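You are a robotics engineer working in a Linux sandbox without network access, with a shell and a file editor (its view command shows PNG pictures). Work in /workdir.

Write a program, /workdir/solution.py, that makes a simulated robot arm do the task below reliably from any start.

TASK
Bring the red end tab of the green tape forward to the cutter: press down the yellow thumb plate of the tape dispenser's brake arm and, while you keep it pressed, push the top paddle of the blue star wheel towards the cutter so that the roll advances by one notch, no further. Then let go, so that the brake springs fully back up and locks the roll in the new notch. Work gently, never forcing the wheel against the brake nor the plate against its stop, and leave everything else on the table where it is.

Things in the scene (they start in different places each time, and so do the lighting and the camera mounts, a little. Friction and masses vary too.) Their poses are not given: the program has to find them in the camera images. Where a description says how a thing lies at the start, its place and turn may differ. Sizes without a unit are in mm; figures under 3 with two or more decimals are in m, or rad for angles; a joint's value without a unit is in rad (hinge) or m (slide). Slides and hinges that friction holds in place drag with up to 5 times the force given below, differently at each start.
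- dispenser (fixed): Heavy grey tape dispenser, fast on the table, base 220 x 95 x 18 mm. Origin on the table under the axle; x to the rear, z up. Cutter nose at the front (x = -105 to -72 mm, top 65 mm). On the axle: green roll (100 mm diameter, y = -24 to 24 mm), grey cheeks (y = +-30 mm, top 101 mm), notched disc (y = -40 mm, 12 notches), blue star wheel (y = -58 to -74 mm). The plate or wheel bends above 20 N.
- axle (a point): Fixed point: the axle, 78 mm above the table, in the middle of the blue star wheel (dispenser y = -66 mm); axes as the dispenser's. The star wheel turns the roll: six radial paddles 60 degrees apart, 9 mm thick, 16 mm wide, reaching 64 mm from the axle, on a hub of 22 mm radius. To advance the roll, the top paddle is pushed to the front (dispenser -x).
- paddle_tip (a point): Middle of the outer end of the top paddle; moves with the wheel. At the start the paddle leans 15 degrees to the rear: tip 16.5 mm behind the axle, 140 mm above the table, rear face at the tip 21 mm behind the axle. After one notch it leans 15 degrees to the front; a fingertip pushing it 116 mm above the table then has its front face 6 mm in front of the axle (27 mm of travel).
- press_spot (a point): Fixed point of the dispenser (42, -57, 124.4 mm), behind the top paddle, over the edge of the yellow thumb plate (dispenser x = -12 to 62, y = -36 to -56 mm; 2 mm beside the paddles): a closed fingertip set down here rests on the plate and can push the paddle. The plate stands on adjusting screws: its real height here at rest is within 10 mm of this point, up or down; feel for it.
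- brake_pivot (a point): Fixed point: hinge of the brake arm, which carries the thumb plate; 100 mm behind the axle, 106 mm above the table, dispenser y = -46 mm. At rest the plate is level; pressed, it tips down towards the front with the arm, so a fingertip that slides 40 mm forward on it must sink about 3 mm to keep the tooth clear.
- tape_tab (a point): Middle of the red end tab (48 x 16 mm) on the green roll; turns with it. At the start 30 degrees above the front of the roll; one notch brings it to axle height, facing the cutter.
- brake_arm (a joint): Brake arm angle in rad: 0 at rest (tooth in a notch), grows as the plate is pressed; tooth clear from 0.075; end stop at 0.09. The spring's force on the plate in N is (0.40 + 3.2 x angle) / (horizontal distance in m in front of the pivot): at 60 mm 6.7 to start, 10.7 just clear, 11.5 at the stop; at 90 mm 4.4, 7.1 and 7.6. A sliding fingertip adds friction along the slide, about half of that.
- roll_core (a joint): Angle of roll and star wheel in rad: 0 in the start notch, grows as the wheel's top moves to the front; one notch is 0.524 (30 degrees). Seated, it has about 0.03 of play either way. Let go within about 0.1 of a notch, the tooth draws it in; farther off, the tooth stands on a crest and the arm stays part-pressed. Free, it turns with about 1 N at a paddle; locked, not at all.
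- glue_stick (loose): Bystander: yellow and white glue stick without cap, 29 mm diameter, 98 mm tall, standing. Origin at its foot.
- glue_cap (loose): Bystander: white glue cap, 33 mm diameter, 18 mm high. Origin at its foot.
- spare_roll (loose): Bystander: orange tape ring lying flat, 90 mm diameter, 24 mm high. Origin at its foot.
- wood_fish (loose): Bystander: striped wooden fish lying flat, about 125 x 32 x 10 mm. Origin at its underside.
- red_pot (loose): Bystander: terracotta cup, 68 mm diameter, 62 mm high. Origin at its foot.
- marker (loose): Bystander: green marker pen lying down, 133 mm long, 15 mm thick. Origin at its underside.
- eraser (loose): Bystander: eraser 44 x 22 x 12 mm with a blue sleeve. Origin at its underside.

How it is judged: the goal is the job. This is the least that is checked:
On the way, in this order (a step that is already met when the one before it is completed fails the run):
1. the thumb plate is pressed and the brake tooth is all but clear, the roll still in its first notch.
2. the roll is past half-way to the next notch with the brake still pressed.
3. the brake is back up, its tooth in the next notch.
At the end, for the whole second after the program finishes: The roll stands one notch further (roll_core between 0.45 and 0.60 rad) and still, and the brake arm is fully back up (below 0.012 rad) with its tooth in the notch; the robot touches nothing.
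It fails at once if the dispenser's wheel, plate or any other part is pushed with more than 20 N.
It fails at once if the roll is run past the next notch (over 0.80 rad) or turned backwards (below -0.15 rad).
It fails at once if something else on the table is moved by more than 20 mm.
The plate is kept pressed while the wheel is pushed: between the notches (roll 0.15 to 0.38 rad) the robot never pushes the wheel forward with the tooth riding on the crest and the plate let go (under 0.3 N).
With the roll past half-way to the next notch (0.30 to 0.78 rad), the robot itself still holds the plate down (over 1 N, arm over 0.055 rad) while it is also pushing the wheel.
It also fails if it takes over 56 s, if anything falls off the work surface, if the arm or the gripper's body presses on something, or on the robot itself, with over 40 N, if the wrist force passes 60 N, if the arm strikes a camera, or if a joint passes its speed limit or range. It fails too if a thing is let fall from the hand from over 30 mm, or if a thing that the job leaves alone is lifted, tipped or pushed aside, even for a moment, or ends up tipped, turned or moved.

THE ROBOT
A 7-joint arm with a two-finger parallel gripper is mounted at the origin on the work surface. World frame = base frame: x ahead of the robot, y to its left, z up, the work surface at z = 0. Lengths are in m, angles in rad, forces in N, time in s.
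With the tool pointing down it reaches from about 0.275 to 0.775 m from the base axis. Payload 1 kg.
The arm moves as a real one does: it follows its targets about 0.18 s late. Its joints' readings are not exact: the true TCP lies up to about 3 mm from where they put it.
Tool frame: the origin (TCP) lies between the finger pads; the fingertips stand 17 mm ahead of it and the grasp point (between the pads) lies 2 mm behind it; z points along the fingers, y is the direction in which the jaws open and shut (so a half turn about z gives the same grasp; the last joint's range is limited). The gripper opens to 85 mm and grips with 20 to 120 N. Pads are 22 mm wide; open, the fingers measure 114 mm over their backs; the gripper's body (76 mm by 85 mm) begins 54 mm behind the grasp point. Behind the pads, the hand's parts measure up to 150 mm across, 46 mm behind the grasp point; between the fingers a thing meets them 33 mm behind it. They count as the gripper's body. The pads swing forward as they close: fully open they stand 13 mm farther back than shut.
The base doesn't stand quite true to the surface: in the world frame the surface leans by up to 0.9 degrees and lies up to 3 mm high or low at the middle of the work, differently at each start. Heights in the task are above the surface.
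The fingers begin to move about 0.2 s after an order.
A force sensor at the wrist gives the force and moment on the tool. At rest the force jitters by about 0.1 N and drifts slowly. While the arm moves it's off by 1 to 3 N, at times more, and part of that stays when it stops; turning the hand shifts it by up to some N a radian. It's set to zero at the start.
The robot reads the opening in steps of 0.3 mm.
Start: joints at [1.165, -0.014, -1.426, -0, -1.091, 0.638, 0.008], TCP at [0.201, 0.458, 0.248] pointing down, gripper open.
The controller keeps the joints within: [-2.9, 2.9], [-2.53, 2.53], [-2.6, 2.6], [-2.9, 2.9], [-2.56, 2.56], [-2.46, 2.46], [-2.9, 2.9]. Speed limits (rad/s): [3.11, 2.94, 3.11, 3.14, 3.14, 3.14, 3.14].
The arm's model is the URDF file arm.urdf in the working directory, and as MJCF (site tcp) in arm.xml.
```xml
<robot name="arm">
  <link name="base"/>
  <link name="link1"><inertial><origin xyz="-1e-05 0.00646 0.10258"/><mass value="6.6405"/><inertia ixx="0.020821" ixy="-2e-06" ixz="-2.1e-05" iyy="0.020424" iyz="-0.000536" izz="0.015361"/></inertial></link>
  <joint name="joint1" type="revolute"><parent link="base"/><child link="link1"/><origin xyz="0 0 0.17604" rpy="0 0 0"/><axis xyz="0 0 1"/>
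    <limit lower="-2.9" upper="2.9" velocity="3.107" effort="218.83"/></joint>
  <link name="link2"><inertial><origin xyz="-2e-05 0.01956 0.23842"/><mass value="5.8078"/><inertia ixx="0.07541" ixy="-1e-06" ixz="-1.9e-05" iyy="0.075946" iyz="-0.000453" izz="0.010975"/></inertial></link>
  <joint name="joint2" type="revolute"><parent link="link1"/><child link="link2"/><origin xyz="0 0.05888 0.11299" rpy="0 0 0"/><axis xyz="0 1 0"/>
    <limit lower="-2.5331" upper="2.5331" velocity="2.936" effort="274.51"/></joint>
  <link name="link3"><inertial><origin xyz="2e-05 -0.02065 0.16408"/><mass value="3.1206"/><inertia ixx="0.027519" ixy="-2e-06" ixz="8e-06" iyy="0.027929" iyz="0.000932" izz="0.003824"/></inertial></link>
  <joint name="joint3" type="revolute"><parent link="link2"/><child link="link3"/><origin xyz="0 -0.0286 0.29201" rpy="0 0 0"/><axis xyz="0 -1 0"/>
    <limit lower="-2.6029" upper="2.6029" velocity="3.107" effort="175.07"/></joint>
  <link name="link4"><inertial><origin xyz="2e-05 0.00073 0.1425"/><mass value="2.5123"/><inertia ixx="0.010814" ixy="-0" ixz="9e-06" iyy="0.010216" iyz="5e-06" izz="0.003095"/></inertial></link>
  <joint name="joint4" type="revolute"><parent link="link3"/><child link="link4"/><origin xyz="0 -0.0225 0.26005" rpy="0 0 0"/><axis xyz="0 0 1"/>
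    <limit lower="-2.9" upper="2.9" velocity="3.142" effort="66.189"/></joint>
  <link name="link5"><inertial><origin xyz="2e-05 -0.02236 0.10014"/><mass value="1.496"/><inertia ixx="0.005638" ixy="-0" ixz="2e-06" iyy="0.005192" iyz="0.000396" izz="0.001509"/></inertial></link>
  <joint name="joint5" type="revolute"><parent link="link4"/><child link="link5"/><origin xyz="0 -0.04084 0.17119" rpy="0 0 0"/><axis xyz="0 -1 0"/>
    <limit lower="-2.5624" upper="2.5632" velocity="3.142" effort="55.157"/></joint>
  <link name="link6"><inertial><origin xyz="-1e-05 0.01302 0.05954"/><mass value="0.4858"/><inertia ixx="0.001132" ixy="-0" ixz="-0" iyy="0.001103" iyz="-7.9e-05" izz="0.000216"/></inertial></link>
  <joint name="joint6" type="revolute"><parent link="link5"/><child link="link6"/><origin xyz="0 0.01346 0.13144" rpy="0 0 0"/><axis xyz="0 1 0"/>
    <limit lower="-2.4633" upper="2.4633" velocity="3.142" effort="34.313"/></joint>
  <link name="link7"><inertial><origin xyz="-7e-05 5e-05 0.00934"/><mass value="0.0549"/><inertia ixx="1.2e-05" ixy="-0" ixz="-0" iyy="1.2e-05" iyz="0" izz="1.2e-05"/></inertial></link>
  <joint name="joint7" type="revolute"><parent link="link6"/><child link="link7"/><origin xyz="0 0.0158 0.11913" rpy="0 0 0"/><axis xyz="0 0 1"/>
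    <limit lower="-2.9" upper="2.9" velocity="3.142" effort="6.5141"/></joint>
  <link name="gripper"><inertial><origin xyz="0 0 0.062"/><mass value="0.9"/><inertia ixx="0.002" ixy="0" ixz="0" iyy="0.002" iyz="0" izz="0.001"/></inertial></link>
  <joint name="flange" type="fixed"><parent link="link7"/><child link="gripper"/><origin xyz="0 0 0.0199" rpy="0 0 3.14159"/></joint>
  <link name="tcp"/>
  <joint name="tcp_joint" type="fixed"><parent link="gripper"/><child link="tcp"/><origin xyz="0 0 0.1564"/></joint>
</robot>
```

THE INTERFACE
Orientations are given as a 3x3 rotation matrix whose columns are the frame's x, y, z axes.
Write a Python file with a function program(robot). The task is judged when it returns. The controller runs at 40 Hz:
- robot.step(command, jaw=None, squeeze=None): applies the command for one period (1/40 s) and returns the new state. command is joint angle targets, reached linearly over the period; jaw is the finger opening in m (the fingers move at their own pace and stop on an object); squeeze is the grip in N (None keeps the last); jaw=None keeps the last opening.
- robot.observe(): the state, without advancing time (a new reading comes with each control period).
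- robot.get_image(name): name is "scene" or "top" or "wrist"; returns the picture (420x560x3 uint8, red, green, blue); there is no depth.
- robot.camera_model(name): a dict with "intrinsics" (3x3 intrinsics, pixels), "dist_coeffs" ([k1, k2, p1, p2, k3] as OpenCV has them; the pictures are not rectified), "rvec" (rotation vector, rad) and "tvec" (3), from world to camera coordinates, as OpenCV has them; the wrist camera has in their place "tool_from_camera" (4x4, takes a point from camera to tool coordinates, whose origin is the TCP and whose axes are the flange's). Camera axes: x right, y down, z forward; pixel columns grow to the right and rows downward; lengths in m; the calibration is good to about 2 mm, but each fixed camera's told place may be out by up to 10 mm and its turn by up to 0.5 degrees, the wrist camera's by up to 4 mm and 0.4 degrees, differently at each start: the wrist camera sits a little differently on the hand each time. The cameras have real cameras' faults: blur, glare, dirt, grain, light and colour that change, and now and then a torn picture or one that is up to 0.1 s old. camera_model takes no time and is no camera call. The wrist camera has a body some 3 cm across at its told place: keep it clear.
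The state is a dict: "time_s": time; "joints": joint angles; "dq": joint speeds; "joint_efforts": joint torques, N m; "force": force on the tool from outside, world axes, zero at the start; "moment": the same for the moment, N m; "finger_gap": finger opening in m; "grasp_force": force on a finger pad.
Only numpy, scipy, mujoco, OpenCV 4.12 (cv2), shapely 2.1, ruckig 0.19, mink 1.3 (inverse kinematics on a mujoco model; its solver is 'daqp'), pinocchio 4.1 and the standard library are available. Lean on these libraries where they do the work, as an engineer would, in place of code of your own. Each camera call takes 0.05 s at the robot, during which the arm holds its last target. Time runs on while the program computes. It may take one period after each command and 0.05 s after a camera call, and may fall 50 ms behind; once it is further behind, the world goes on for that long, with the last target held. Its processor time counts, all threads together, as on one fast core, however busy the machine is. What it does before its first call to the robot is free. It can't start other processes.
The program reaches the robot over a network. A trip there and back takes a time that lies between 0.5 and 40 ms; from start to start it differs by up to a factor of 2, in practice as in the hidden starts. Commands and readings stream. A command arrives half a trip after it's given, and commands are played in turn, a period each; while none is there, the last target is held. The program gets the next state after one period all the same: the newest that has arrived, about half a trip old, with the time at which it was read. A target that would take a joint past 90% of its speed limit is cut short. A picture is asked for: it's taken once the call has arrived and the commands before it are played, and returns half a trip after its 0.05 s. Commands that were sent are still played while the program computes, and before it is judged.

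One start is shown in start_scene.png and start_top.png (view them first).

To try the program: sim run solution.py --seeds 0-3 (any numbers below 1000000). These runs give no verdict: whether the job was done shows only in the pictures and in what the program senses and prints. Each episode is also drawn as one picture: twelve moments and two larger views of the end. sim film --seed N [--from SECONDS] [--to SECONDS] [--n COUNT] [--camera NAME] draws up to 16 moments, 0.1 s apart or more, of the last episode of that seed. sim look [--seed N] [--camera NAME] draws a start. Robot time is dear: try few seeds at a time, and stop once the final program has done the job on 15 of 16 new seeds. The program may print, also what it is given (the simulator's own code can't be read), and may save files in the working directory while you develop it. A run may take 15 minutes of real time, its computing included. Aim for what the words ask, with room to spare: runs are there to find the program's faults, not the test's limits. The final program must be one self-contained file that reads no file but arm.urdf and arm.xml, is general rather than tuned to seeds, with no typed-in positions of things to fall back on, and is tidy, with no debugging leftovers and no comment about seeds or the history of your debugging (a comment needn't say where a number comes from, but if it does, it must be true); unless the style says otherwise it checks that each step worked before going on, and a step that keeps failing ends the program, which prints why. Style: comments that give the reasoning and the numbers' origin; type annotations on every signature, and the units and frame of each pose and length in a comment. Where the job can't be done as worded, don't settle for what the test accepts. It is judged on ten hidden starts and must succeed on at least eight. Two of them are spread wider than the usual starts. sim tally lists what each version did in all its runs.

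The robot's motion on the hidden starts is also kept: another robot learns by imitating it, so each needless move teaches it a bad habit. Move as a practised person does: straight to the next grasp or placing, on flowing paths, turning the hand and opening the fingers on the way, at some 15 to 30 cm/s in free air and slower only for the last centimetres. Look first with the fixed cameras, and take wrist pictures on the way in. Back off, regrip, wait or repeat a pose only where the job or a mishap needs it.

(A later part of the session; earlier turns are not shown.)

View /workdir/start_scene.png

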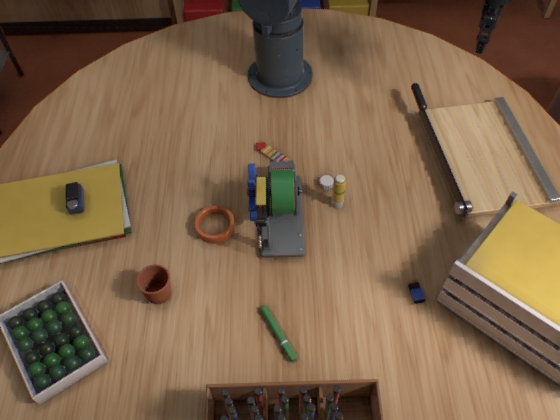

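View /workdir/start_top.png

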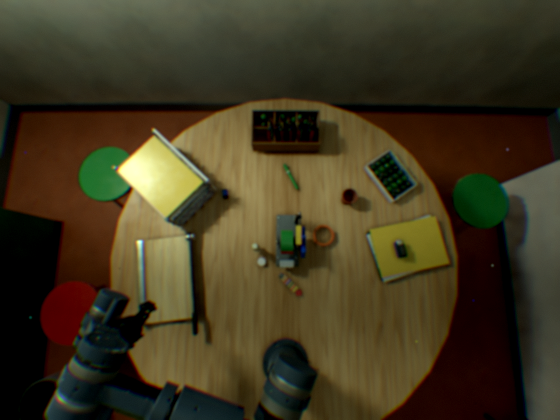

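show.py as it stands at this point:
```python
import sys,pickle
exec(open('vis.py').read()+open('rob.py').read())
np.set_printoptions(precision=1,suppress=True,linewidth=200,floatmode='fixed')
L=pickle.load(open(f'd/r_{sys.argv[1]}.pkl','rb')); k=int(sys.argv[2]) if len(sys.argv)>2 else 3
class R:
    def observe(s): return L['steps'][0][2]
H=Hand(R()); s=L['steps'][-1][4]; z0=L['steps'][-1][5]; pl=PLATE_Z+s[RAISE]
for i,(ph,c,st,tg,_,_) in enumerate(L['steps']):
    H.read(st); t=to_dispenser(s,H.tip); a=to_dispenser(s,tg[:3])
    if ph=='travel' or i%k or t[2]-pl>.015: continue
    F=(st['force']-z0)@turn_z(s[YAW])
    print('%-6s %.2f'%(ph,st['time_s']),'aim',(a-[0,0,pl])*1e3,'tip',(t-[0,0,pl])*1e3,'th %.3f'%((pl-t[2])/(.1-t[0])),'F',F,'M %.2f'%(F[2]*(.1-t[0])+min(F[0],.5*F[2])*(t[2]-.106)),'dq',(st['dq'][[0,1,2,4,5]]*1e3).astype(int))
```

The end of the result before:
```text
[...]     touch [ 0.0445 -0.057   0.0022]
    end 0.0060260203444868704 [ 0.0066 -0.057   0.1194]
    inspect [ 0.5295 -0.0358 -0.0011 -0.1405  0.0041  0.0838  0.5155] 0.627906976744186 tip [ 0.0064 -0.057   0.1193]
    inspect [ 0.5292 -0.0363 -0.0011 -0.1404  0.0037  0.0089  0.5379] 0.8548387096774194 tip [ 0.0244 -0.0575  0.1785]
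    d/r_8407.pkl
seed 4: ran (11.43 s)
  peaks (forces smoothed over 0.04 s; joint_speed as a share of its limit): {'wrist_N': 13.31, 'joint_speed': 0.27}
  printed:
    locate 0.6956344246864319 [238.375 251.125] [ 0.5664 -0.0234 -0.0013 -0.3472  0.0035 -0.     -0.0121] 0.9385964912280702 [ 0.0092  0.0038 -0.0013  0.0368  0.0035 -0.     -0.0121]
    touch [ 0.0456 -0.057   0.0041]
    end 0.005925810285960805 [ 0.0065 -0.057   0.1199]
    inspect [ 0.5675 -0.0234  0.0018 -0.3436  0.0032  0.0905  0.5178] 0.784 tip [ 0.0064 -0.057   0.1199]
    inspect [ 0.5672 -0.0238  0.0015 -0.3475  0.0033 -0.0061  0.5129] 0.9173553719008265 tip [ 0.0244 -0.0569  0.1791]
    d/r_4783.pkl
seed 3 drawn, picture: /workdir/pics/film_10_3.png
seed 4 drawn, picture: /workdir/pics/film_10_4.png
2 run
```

```bash
cd /workdir; python3 show.py 8407; python3 show.py 4783
```

View /workdir/pics/film_10_3.png

```text
land   4.83 aim [ 48.2 -57.0   6.5] tip [ 50.8 -57.2  11.6] th -0.235 F [-0.4  0.4 -0.5] M -0.04 dq [   0  -67 -184    0 -130]
land   4.90 aim [ 47.6 -57.0   5.5] tip [ 49.2 -57.1   8.6] th -0.170 F [-0.5  0.2 -0.4] M -0.04 dq [   1  -48 -116    0  -87]
land   4.97 aim [ 47.1 -57.0   4.6] tip [ 48.4 -57.1   7.1] th -0.138 F [-0.4  0.0 -0.3] M -0.03 dq [ -1 -32 -69  -1 -57]
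land   5.05 aim [ 46.5 -57.0   3.7] tip [ 48.1 -57.1   6.2] th -0.119 F [ 0.1 -0.1 -0.2] M -0.01 dq [  2 -22 -46   2 -40]
land   5.12 aim [ 46.0 -57.0   2.8] tip [ 47.7 -57.1   5.3] th -0.102 F [ 0.3 -0.1  0.1] M 0.00 dq [  0 -19 -42   2 -36]
land   5.20 aim [ 45.5 -57.0   1.9] tip [ 47.1 -57.1   4.4] th -0.082 F [-0.1 -0.0 -0.1] M -0.01 dq [  2 -14 -46   2 -27]
land   5.28 aim [ 44.9 -57.0   1.0] tip [ 46.4 -57.1   3.3] th -0.062 F [-0.0  0.1 -0.2] M -0.01 dq [  0 -15 -48   0 -27]
land   5.35 aim [ 44.4 -57.0   0.1] tip [ 45.8 -57.1   2.3] th -0.043 F [0.1 0.1 0.0] M 0.00 dq [ -1 -13 -43  -3 -26]
land   5.42 aim [ 43.8 -57.0  -0.8] tip [ 45.2 -57.1   1.3] th -0.025 F [-0.1  0.0  0.1] M 0.00 dq [  0 -14 -42   2 -30]
land   5.50 aim [ 43.3 -57.0  -1.7] tip [ 44.6 -57.0   0.4] th -0.008 F [-0.0 -0.1 -0.1] M -0.01 dq [ -4 -12 -39  -1 -25]
stroke 5.58 aim [ 42.8 -57.0  -2.6] tip [ 44.4 -57.0  -0.1] th 0.002 F [ 0.5 -0.1  6.5] M 0.37 dq [  0 -22 -28   0 -22]
stroke 5.65 aim [ 42.2 -57.0  -3.5] tip [ 44.4 -57.0  -0.3] th 0.005 F [1.0 0.2 6.7] M 0.40 dq [  0 -18 -33   0 -30]
stroke 5.72 aim [ 41.8 -57.0  -4.3] tip [ 44.1 -57.0  -0.9] th 0.016 F [1.7 0.2 7.4] M 0.45 dq [ -2 -11 -38   0 -30]
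stroke 5.80 aim [ 41.4 -57.0  -4.9] tip [ 43.8 -57.0  -1.6] th 0.029 F [2.6 0.2 7.5] M 0.47 dq [  2 -13 -35  -1 -30]
stroke 5.88 aim [ 41.0 -57.0  -5.3] tip [ 43.5 -57.0  -2.3] th 0.041 F [3.3 0.4 7.8] M 0.51 dq [  1 -12 -28  -2 -25]
stroke 5.95 aim [ 40.7 -57.0  -5.6] tip [ 43.3 -57.0  -2.9] th 0.051 F [4.4 0.3 8.2] M 0.54 dq [  2 -12 -25   1 -20]
stroke 6.03 aim [ 40.3 -57.0  -5.9] tip [ 43.1 -57.0  -3.2] th 0.057 F [5.2 0.3 8.3] M 0.55 dq [  0 -11 -24   0 -18]
stroke 6.10 aim [ 39.9 -57.0  -6.1] tip [ 42.9 -57.0  -3.5] th 0.062 F [6.7 0.4 8.3] M 0.55 dq [  0 -13 -23   2 -13]
stroke 6.17 aim [ 39.5 -57.0  -6.3] tip [ 42.8 -57.0  -3.7] th 0.065 F [7.5 0.4 8.4] M 0.56 dq [  0 -13 -23   1 -11]
stroke 6.25 aim [ 39.2 -57.0  -6.4] tip [ 42.5 -57.0  -4.0] th 0.069 F [8.3 0.4 8.6] M 0.57 dq [ -1 -13 -18  -5  -2]
stroke 6.33 aim [ 38.8 -57.0  -6.6] tip [ 42.0 -56.9  -4.2] th 0.073 F [8.2 0.1 8.3] M 0.55 dq [  0 -13 -22   3   7]
stroke 6.40 aim [ 38.4 -57.0  -6.7] tip [ 41.3 -56.9  -4.4] th 0.075 F [8.0 0.0 8.5] M 0.57 dq [ -2 -13 -22   2  -4]
stroke 6.47 aim [ 38.0 -57.0  -6.8] tip [ 40.9 -57.0  -4.6] th 0.078 F [ 7.9 -0.4  8.6] M 0.58 dq [  0 -14 -24   4 -12]
stroke 6.55 aim [ 37.4 -57.0  -6.8] tip [ 40.6 -56.9  -4.7] th 0.079 F [ 8.4 -0.2  8.8] M 0.60 dq [  0 -15 -18  -5  -1]
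stroke 6.62 aim [ 36.6 -57.0  -7.0] tip [ 40.1 -56.9  -4.8] th 0.080 F [ 7.9 -0.0  9.0] M 0.62 dq [  0 -20 -29   2 -11]
stroke 6.70 aim [ 35.5 -57.1  -7.1] tip [ 39.5 -56.9  -4.9] th 0.081 F [ 8.1 -0.1  8.7] M 0.60 dq [  1 -28 -35   5  -1]
stroke 6.78 aim [ 34.3 -57.1  -7.2] tip [ 38.6 -56.9  -5.1] th 0.082 F [ 7.9 -0.1  8.9] M 0.62 dq [ -2 -34 -46   0  -4]
stroke 6.85 aim [ 32.9 -57.1  -7.3] tip [ 37.6 -56.9  -5.2] th 0.084 F [ 7.5 -0.3  8.5] M 0.60 dq [  0 -44 -58   4 -10]
stroke 6.92 aim [ 31.6 -57.1  -7.4] tip [ 36.4 -56.8  -5.4] th 0.084 F [ 7.6 -0.3  8.5] M 0.61 dq [  0 -51 -64   0  -9]
stroke 7.00 aim [ 30.2 -57.1  -7.5] tip [ 35.4 -56.8  -5.5] th 0.085 F [ 9.8 -0.5  9.3] M 0.67 dq [  0 -58 -65  -2 -40]
stroke 7.08 aim [ 28.9 -57.2  -7.7] tip [ 34.6 -56.8  -5.3] th 0.081 F [10.2 -0.9 10.4] M 0.76 dq [  1 -59 -62  -1 -10]
stroke 7.15 aim [ 27.5 -57.2  -7.9] tip [ 33.3 -56.7  -5.1] th 0.076 F [10.7 -0.9 11.7] M 0.87 dq [  0 -62 -68   0 -11]
stroke 7.22 aim [ 26.2 -57.2  -8.2] tip [ 31.9 -56.8  -5.1] th 0.075 F [10.2  0.5 11.0] M 0.84 dq [ -2 -57 -72   0  -4]
stroke 7.30 aim [ 24.8 -57.2  -8.5] tip [ 30.3 -56.8  -5.4] th 0.078 F [ 9.7  0.2 10.8] M 0.84 dq [  1 -56 -71   0 -11]
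stroke 7.38 aim [ 23.5 -57.2  -8.6] tip [ 28.8 -56.9  -5.8] th 0.082 F [ 9.4  0.3 10.9] M 0.86 dq [ -1 -56 -70  -2 -15]
stroke 7.45 aim [ 22.1 -57.2  -8.7] tip [ 27.4 -56.9  -6.2] th 0.085 F [ 9.3  0.4 10.7] M 0.86 dq [  1 -52 -69   1 -12]
stroke 7.53 aim [ 20.8 -57.3  -8.8] tip [ 26.0 -56.9  -6.3] th 0.086 F [ 9.6  0.3 10.3] M 0.84 dq [  0 -57 -71   0 -11]
stroke 7.60 aim [ 19.4 -57.3  -8.9] tip [ 24.6 -57.0  -6.5] th 0.086 F [ 9.1  0.2 10.5] M 0.87 dq [  0 -55 -69   0 -11]
stroke 7.67 aim [ 18.1 -57.3  -8.9] tip [ 23.2 -57.0  -6.6] th 0.087 F [ 9.0  0.2 10.4] M 0.87 dq [  0 -55 -69   0  -9]
stroke 7.75 aim [ 16.7 -57.3  -9.0] tip [ 21.8 -57.0  -6.8] th 0.087 F [8.7 0.2 9.9] M 0.85 dq [ -1 -59 -70  -4  -8]
stroke 7.83 aim [ 15.4 -57.3  -9.1] tip [ 20.4 -57.0  -6.9] th 0.087 F [ 8.6 -0.1  9.9] M 0.86 dq [  0 -56 -67   0  -8]
stroke 7.90 aim [ 14.0 -57.3  -9.2] tip [ 19.1 -57.0  -7.0] th 0.087 F [ 8.3 -0.1 10.0] M 0.88 dq [  0 -57 -66   1  -9]
stroke 7.97 aim [ 12.7 -57.3  -9.3] tip [ 17.8 -57.0  -7.1] th 0.086 F [8.5 0.2 9.7] M 0.87 dq [  0 -59 -65   1 -10]
stroke 8.05 aim [ 11.3 -57.3  -9.4] tip [ 16.5 -57.0  -7.1] th 0.085 F [ 8.6 -0.0 10.0] M 0.90 dq [ -1 -58 -68   1  -6]
stroke 8.12 aim [ 10.0 -57.3  -9.5] tip [ 15.1 -57.0  -7.2] th 0.085 F [ 8.3 -0.0 10.0] M 0.92 dq [  0 -57 -64   1  -8]
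stroke 8.20 aim [  8.6 -57.3  -9.6] tip [ 13.7 -57.0  -7.3] th 0.085 F [ 8.0 -0.1  9.6] M 0.90 dq [  2 -54 -70   1  -9]
stroke 8.28 aim [  7.3 -57.3  -9.7] tip [ 12.3 -57.0  -7.5] th 0.085 F [ 7.7  0.5 10.0] M 0.95 dq [  0 -58 -67   0  -8]
stroke 8.35 aim [  6.4 -57.3  -9.7] tip [ 11.0 -57.0  -7.6] th 0.085 F [8.0 0.3 9.9] M 0.95 dq [  1 -55 -64   2  -9]
stroke 8.43 aim [  5.8 -57.3  -9.7] tip [  9.7 -57.0  -7.7] th 0.085 F [7.7 0.1 9.4] M 0.91 dq [ -1 -49 -58   1  -4]
stroke 8.50 aim [  5.5 -57.3  -9.7] tip [  8.7 -57.0  -7.8] th 0.085 F [7.5 0.5 8.8] M 0.87 dq [  0 -36 -45   1  -8]
stroke 8.57 aim [  5.3 -57.3  -9.8] tip [  7.9 -57.0  -7.9] th 0.085 F [7.7 0.7 8.4] M 0.84 dq [  0 -24 -32   1   0]
stroke 8.65 aim [  5.2 -57.3  -9.8] tip [  7.5 -57.0  -7.9] th 0.086 F [7.6 0.9 8.4] M 0.84 dq [  0 -13 -18   2  -3]
stroke 8.72 aim [  5.1 -57.3  -9.8] tip [  7.2 -57.0  -8.0] th 0.086 F [7.6 1.0 8.3] M 0.83 dq [  2  -9 -10   1  -3]
stroke 8.80 aim [  4.9 -57.3  -9.8] tip [  7.0 -57.0  -8.0] th 0.086 F [7.4 1.2 8.3] M 0.83 dq [-1 -6 -9  0  0]
stroke 8.88 aim [  4.8 -57.3  -9.7] tip [  6.9 -57.0  -8.0] th 0.086 F [7.4 1.1 8.2] M 0.82 dq [ 0 -6 -9 -1 -2]
stroke 8.95 aim [  4.7 -57.3  -9.7] tip [  6.8 -57.0  -8.0] th 0.086 F [7.5 1.3 8.1] M 0.81 dq [ 0 -3 -2  0  0]
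stroke 9.03 aim [  4.6 -57.3  -9.7] tip [  6.6 -57.0  -8.0] th 0.086 F [7.6 1.4 7.9] M 0.79 dq [-2 -2 -3  2  0]
let_go 9.16 aim [  4.6 -57.3  -9.7] tip [  6.4 -57.0  -8.1] th 0.086 F [7.6 1.5 7.8] M 0.78 dq [ 0 -3 -3  2 -2]
let_go 9.23 aim [  4.7 -57.3  -9.2] tip [  6.4 -57.0  -8.0] th 0.086 F [6.0 1.3 7.3] M 0.73 dq [ 2 -1  0 -1 -5]
let_go 9.31 aim [  5.4 -57.3  -7.2] tip [  6.5 -57.0  -8.0] th 0.085 F [5.0 1.1 6.9] M 0.69 dq [ 0 -1  0  1  1]
let_go 9.38 aim [  6.6 -57.3  -3.3] tip [  6.5 -57.0  -8.0] th 0.085 F [5.1 1.1 6.8] M 0.68 dq [ 3  0 -1 -1  3]
let_go 9.46 aim [  8.5 -57.2   2.5] tip [  6.5 -57.0  -8.0] th 0.085 F [4.2 0.4 5.8] M 0.58 dq [-1  4 20  0 12]
let_go 9.53 aim [ 10.9 -57.2   9.8] tip [  6.7 -57.0  -5.9] th 0.063 F [4.9 0.1 5.0] M 0.51 dq [  0   3  97  -2 119]
let_go 9.61 aim [ 13.6 -57.2  18.2] tip [  7.4 -57.1  -0.7] th 0.008 F [-0.9 -0.3  0.1] M -0.01 dq [  0   0 171  -2 254]
let_go 9.68 aim [ 16.4 -57.1  26.8] tip [  8.6 -57.1   6.9] th -0.076 F [-0.5 -0.5 -0.0] M -0.02 dq [  2  -1 241   0 209]
land   4.78 aim [ 48.4 -57.0   5.0] tip [ 50.0 -58.4  11.3] th -0.227 F [ 0.2 -0.5  0.6] M 0.03 dq [  23  -23 -134    0 -130]
land   4.86 aim [ 47.8 -57.0   3.9] tip [ 49.1 -57.7   8.0] th -0.158 F [0.1 0.3 0.5] M 0.03 dq [ 16 -19 -96   0 -93]
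land   4.93 aim [ 47.3 -57.0   3.0] tip [ 48.5 -57.3   5.9] th -0.115 F [-0.2 -0.0  0.1] M -0.00 dq [  9 -17 -67   1 -63]
land   5.01 aim [ 46.7 -57.0   2.1] tip [ 48.0 -57.1   4.7] th -0.090 F [-0.2  0.0 -0.2] M -0.01 dq [  1 -15 -47   0 -45]
land   5.08 aim [ 46.2 -57.0   1.2] tip [ 47.7 -57.1   3.7] th -0.071 F [-0.1  0.3 -0.0] M -0.00 dq [  5 -17 -43   0 -34]
land   5.16 aim [ 45.6 -57.0   0.3] tip [ 47.2 -57.0   2.8] th -0.053 F [-0.0  0.0 -0.1] M -0.00 dq [  0 -14 -45   0 -30]
land   5.23 aim [ 45.1 -57.0  -0.6] tip [ 46.6 -57.0   1.8] th -0.034 F [ 0.3 -0.2 -0.1] M -0.01 dq [  4 -14 -43  -1 -28]
land   5.31 aim [ 44.6 -57.0  -1.5] tip [ 46.0 -57.0   0.8] th -0.015 F [ 0.1 -0.1  0.2] M 0.01 dq [  2 -14 -44   2 -28]
land   5.38 aim [ 44.0 -57.0  -2.4] tip [ 45.6 -57.0   0.0] th 0.000 F [ 0.6 -1.0  6.1] M 0.34 dq [  2 -17 -36   2 -35]
stroke 5.46 aim [ 43.5 -57.0  -3.3] tip [ 45.5 -57.0  -0.3] th 0.006 F [ 1.3 -1.4  6.1] M 0.36 dq [ -1 -20 -31   0 -30]
stroke 5.53 aim [ 43.1 -57.0  -4.1] tip [ 45.3 -57.0  -0.8] th 0.014 F [ 2.1 -1.8  6.4] M 0.39 dq [  3 -16 -34   3 -32]
stroke 5.61 aim [ 42.7 -57.0  -4.7] tip [ 45.1 -56.9  -1.4] th 0.026 F [ 3.0 -2.0  7.2] M 0.46 dq [ -1 -14 -36   2 -29]
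stroke 5.68 aim [ 42.3 -57.0  -5.1] tip [ 44.8 -56.9  -2.1] th 0.038 F [ 3.8 -2.2  7.8] M 0.51 dq [  3 -11 -28   0 -23]
stroke 5.76 aim [ 41.9 -57.0  -5.5] tip [ 44.5 -56.9  -2.6] th 0.048 F [ 4.8 -2.5  8.2] M 0.53 dq [  0 -13 -26   1 -21]
stroke 5.83 aim [ 41.6 -57.0  -5.7] tip [ 44.3 -56.9  -3.1] th 0.056 F [ 6.0 -2.9  8.3] M 0.54 dq [  0 -13 -22  -1 -16]
stroke 5.91 aim [ 41.2 -57.1  -6.0] tip [ 44.1 -56.9  -3.4] th 0.060 F [ 7.2 -3.0  8.2] M 0.53 dq [  0 -10 -24   2 -21]
stroke 5.98 aim [ 40.8 -57.1  -6.2] tip [ 43.8 -56.9  -3.6] th 0.065 F [ 7.8 -2.4  8.4] M 0.55 dq [  2 -12 -22  -1  -2]
stroke 6.06 aim [ 40.4 -57.1  -6.3] tip [ 43.3 -56.8  -3.9] th 0.068 F [ 8.0 -1.4  8.2] M 0.54 dq [  3 -13 -22   0  -3]
stroke 6.13 aim [ 40.1 -57.1  -6.5] tip [ 42.8 -56.7  -4.1] th 0.072 F [ 8.0 -1.0  8.4] M 0.55 dq [  2 -14 -23   0  -4]
stroke 6.21 aim [ 39.7 -57.2  -6.6] tip [ 42.4 -56.7  -4.3] th 0.074 F [ 8.3 -0.4  8.7] M 0.58 dq [  4 -13 -22  -2  -7]
stroke 6.28 aim [ 39.3 -57.2  -6.7] tip [ 41.9 -56.8  -4.4] th 0.076 F [ 8.0 -0.4  8.9] M 0.60 dq [  0 -13 -21   3  -5]
stroke 6.36 aim [ 38.8 -57.2  -6.8] tip [ 41.5 -56.8  -4.6] th 0.078 F [ 8.0 -0.2  9.0] M 0.60 dq [  0 -14 -19   0  -5]
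stroke 6.43 aim [ 38.0 -57.2  -6.9] tip [ 41.1 -56.8  -4.7] th 0.080 F [ 8.1 -0.1  8.9] M 0.60 dq [  2 -17 -26   0  -7]
stroke 6.51 aim [ 37.1 -57.3  -7.0] tip [ 40.6 -56.8  -4.8] th 0.081 F [8.2 0.3 8.9] M 0.60 dq [  0 -26 -31   0  -5]
stroke 6.58 aim [ 35.9 -57.3  -7.1] tip [ 39.9 -56.9  -4.9] th 0.081 F [8.0 0.2 8.9] M 0.61 dq [  3 -33 -40   1 -12]
stroke 6.66 aim [ 34.5 -57.3  -7.3] tip [ 38.9 -57.0  -5.1] th 0.083 F [ 8.1 -0.1  9.0] M 0.63 dq [  4 -41 -52   0  -9]
stroke 6.73 aim [ 33.2 -57.3  -7.4] tip [ 37.8 -57.0  -5.2] th 0.084 F [8.0 0.3 8.8] M 0.62 dq [  3 -51 -65   0 -11]
stroke 6.81 aim [ 31.8 -57.3  -7.5] tip [ 36.6 -57.0  -5.3] th 0.084 F [ 8.6 -0.2  9.5] M 0.68 dq [  4 -55 -65   3 -28]
stroke 6.88 aim [ 30.5 -57.3  -7.6] tip [ 35.5 -57.0  -5.3] th 0.082 F [9.3 0.0 9.9] M 0.72 dq [  4 -59 -67   0 -13]
stroke 6.96 aim [ 29.1 -57.3  -7.8] tip [ 34.2 -57.0  -5.3] th 0.080 F [ 9.1 -0.3  9.9] M 0.74 dq [  4 -57 -73   0  -6]
stroke 7.03 aim [ 27.8 -57.3  -8.0] tip [ 32.7 -57.0  -5.5] th 0.081 F [ 8.6 -0.2  9.6] M 0.72 dq [  6 -55 -73   0 -11]
stroke 7.11 aim [ 26.4 -57.3  -8.2] tip [ 31.2 -57.0  -5.7] th 0.083 F [ 8.5 -0.2  9.3] M 0.72 dq [  9 -55 -71   0 -14]
stroke 7.18 aim [ 25.1 -57.3  -8.3] tip [ 29.8 -57.0  -5.9] th 0.085 F [ 8.7 -0.1  9.4] M 0.73 dq [  7 -55 -70   0 -15]
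stroke 7.26 aim [ 23.7 -57.3  -8.4] tip [ 28.5 -57.0  -6.1] th 0.086 F [ 8.6 -0.1  9.7] M 0.77 dq [  6 -56 -70   0 -18]
stroke 7.33 aim [ 22.4 -57.3  -8.4] tip [ 27.2 -57.0  -6.2] th 0.085 F [8.6 0.1 9.4] M 0.76 dq [  3 -60 -69   0 -10]
stroke 7.41 aim [ 21.0 -57.3  -8.6] tip [ 25.8 -57.0  -6.3] th 0.085 F [ 8.4 -0.1  9.1] M 0.75 dq [  5 -57 -71   0 -14]
stroke 7.48 aim [ 19.7 -57.3  -8.7] tip [ 24.4 -57.0  -6.5] th 0.086 F [ 8.2 -0.3  9.3] M 0.78 dq [  6 -57 -70  -1 -11]
stroke 7.56 aim [ 18.3 -57.3  -8.8] tip [ 23.1 -57.0  -6.6] th 0.086 F [8.2 0.0 9.3] M 0.78 dq [  7 -55 -69   0 -16]
stroke 7.63 aim [ 17.0 -57.3  -8.9] tip [ 21.8 -57.0  -6.7] th 0.085 F [ 8.1 -0.0  9.0] M 0.78 dq [  4 -56 -70  -3 -13]
stroke 7.71 aim [ 15.6 -57.3  -9.0] tip [ 20.4 -57.0  -6.8] th 0.086 F [ 8.4 -0.0  9.3] M 0.81 dq [  6 -59 -69  -1 -11]
stroke 7.78 aim [ 14.3 -57.3  -9.1] tip [ 19.1 -57.0  -6.9] th 0.085 F [ 8.4 -0.1  9.1] M 0.80 dq [  7 -56 -67   1 -12]
stroke 7.86 aim [ 12.9 -57.3  -9.2] tip [ 17.7 -57.0  -7.0] th 0.085 F [8.4 0.2 9.2] M 0.83 dq [  6 -57 -70  -2 -12]
stroke 7.93 aim [ 11.6 -57.3  -9.3] tip [ 16.4 -57.0  -7.1] th 0.085 F [7.9 0.4 9.2] M 0.83 dq [  5 -55 -68   0 -10]
stroke 8.01 aim [ 10.2 -57.3  -9.4] tip [ 15.0 -57.0  -7.3] th 0.085 F [8.0 0.3 9.3] M 0.86 dq [  8 -55 -68  -1 -11]
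stroke 8.08 aim [  8.9 -57.3  -9.5] tip [ 13.6 -57.0  -7.4] th 0.085 F [ 8.0 -0.0  8.9] M 0.84 dq [  7 -55 -68   3 -10]
stroke 8.16 aim [  7.6 -57.3  -9.7] tip [ 12.3 -57.0  -7.5] th 0.085 F [ 8.3 -0.1  9.1] M 0.86 dq [  7 -56 -68   1 -10]
stroke 8.23 aim [  6.6 -57.3  -9.7] tip [ 11.0 -57.0  -7.6] th 0.085 F [8.1 0.3 9.3] M 0.89 dq [  6 -56 -68  -1  -9]
stroke 8.31 aim [  6.1 -57.3  -9.8] tip [  9.7 -57.0  -7.7] th 0.085 F [7.9 0.3 9.2] M 0.90 dq [  3 -49 -56   0 -11]
stroke 8.38 aim [  5.7 -57.3  -9.8] tip [  8.7 -57.0  -7.8] th 0.085 F [7.8 0.2 8.7] M 0.85 dq [  3 -34 -42   0  -8]
stroke 8.46 aim [  5.5 -57.3  -9.8] tip [  8.0 -57.0  -7.9] th 0.085 F [7.7 0.3 8.6] M 0.85 dq [  3 -26 -29  -1  -8]
stroke 8.53 aim [  5.3 -57.3  -9.8] tip [  7.5 -57.0  -7.9] th 0.085 F [7.9 0.2 8.4] M 0.83 dq [  0 -14 -17  -2  -2]
stroke 8.61 aim [  5.2 -57.3  -9.8] tip [  7.3 -57.0  -7.9] th 0.086 F [8.2 0.1 8.3] M 0.83 dq [  0 -11 -11   2  -1]
stroke 8.68 aim [  5.0 -57.3  -9.8] tip [  7.1 -57.0  -8.0] th 0.086 F [8.4 0.2 8.4] M 0.84 dq [ 0 -6 -9  0  0]
stroke 8.76 aim [  4.9 -57.3  -9.8] tip [  6.9 -57.0  -7.9] th 0.085 F [8.4 0.1 8.3] M 0.83 dq [ 0 -6 -8  0  1]
stroke 8.83 aim [  4.8 -57.3  -9.8] tip [  6.7 -57.0  -8.0] th 0.086 F [8.4 0.1 8.3] M 0.83 dq [ 0 -4 -7 -1  2]
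stroke 8.91 aim [  4.7 -57.3  -9.8] tip [  6.6 -57.0  -8.0] th 0.086 F [8.6 0.2 8.3] M 0.84 dq [ 0 -4 -7  1 -3]
let_go 9.03 aim [  4.7 -57.3  -9.7] tip [  6.4 -57.0  -8.0] th 0.086 F [8.6 0.2 8.2] M 0.82 dq [ 0 -2 -3  0 -2]
let_go 9.11 aim [  5.0 -57.3  -8.8] tip [  6.4 -57.0  -8.0] th 0.085 F [ 6.7 -0.6  7.6] M 0.76 dq [-1 -3  0  0 -3]
let_go 9.18 aim [  5.8 -57.3  -6.2] tip [  6.4 -57.0  -7.9] th 0.085 F [ 6.1 -0.7  7.2] M 0.72 dq [0 1 0 0 0]
let_go 9.26 aim [  7.2 -57.3  -1.7] tip [  6.5 -57.0  -8.0] th 0.085 F [ 5.2 -1.0  7.4] M 0.74 dq [-1  1 -1  0  0]
let_go 9.33 aim [  9.3 -57.2   4.7] tip [  6.5 -56.9  -7.5] th 0.080 F [ 5.6 -0.7  6.0] M 0.61 dq [-2  2 44  2 63]
let_go 9.41 aim [ 11.8 -57.2  12.5] tip [  7.0 -56.8  -4.3] th 0.046 F [ 4.4 -1.4  4.5] M 0.46 dq [  1   1 130   0 151]
let_go 9.48 aim [ 14.5 -57.1  21.1] tip [  7.7 -56.6   1.8] th -0.019 F [-0.2  0.3 -0.2] M -0.02 dq [  2   0 199   0 260]
let_go 9.56 aim [ 17.3 -57.1  29.7] tip [  9.6 -56.2  10.3] th -0.114 F [ 0.2 -0.6  0.3] M 0.03 dq [  1   0 264   0 214]
```

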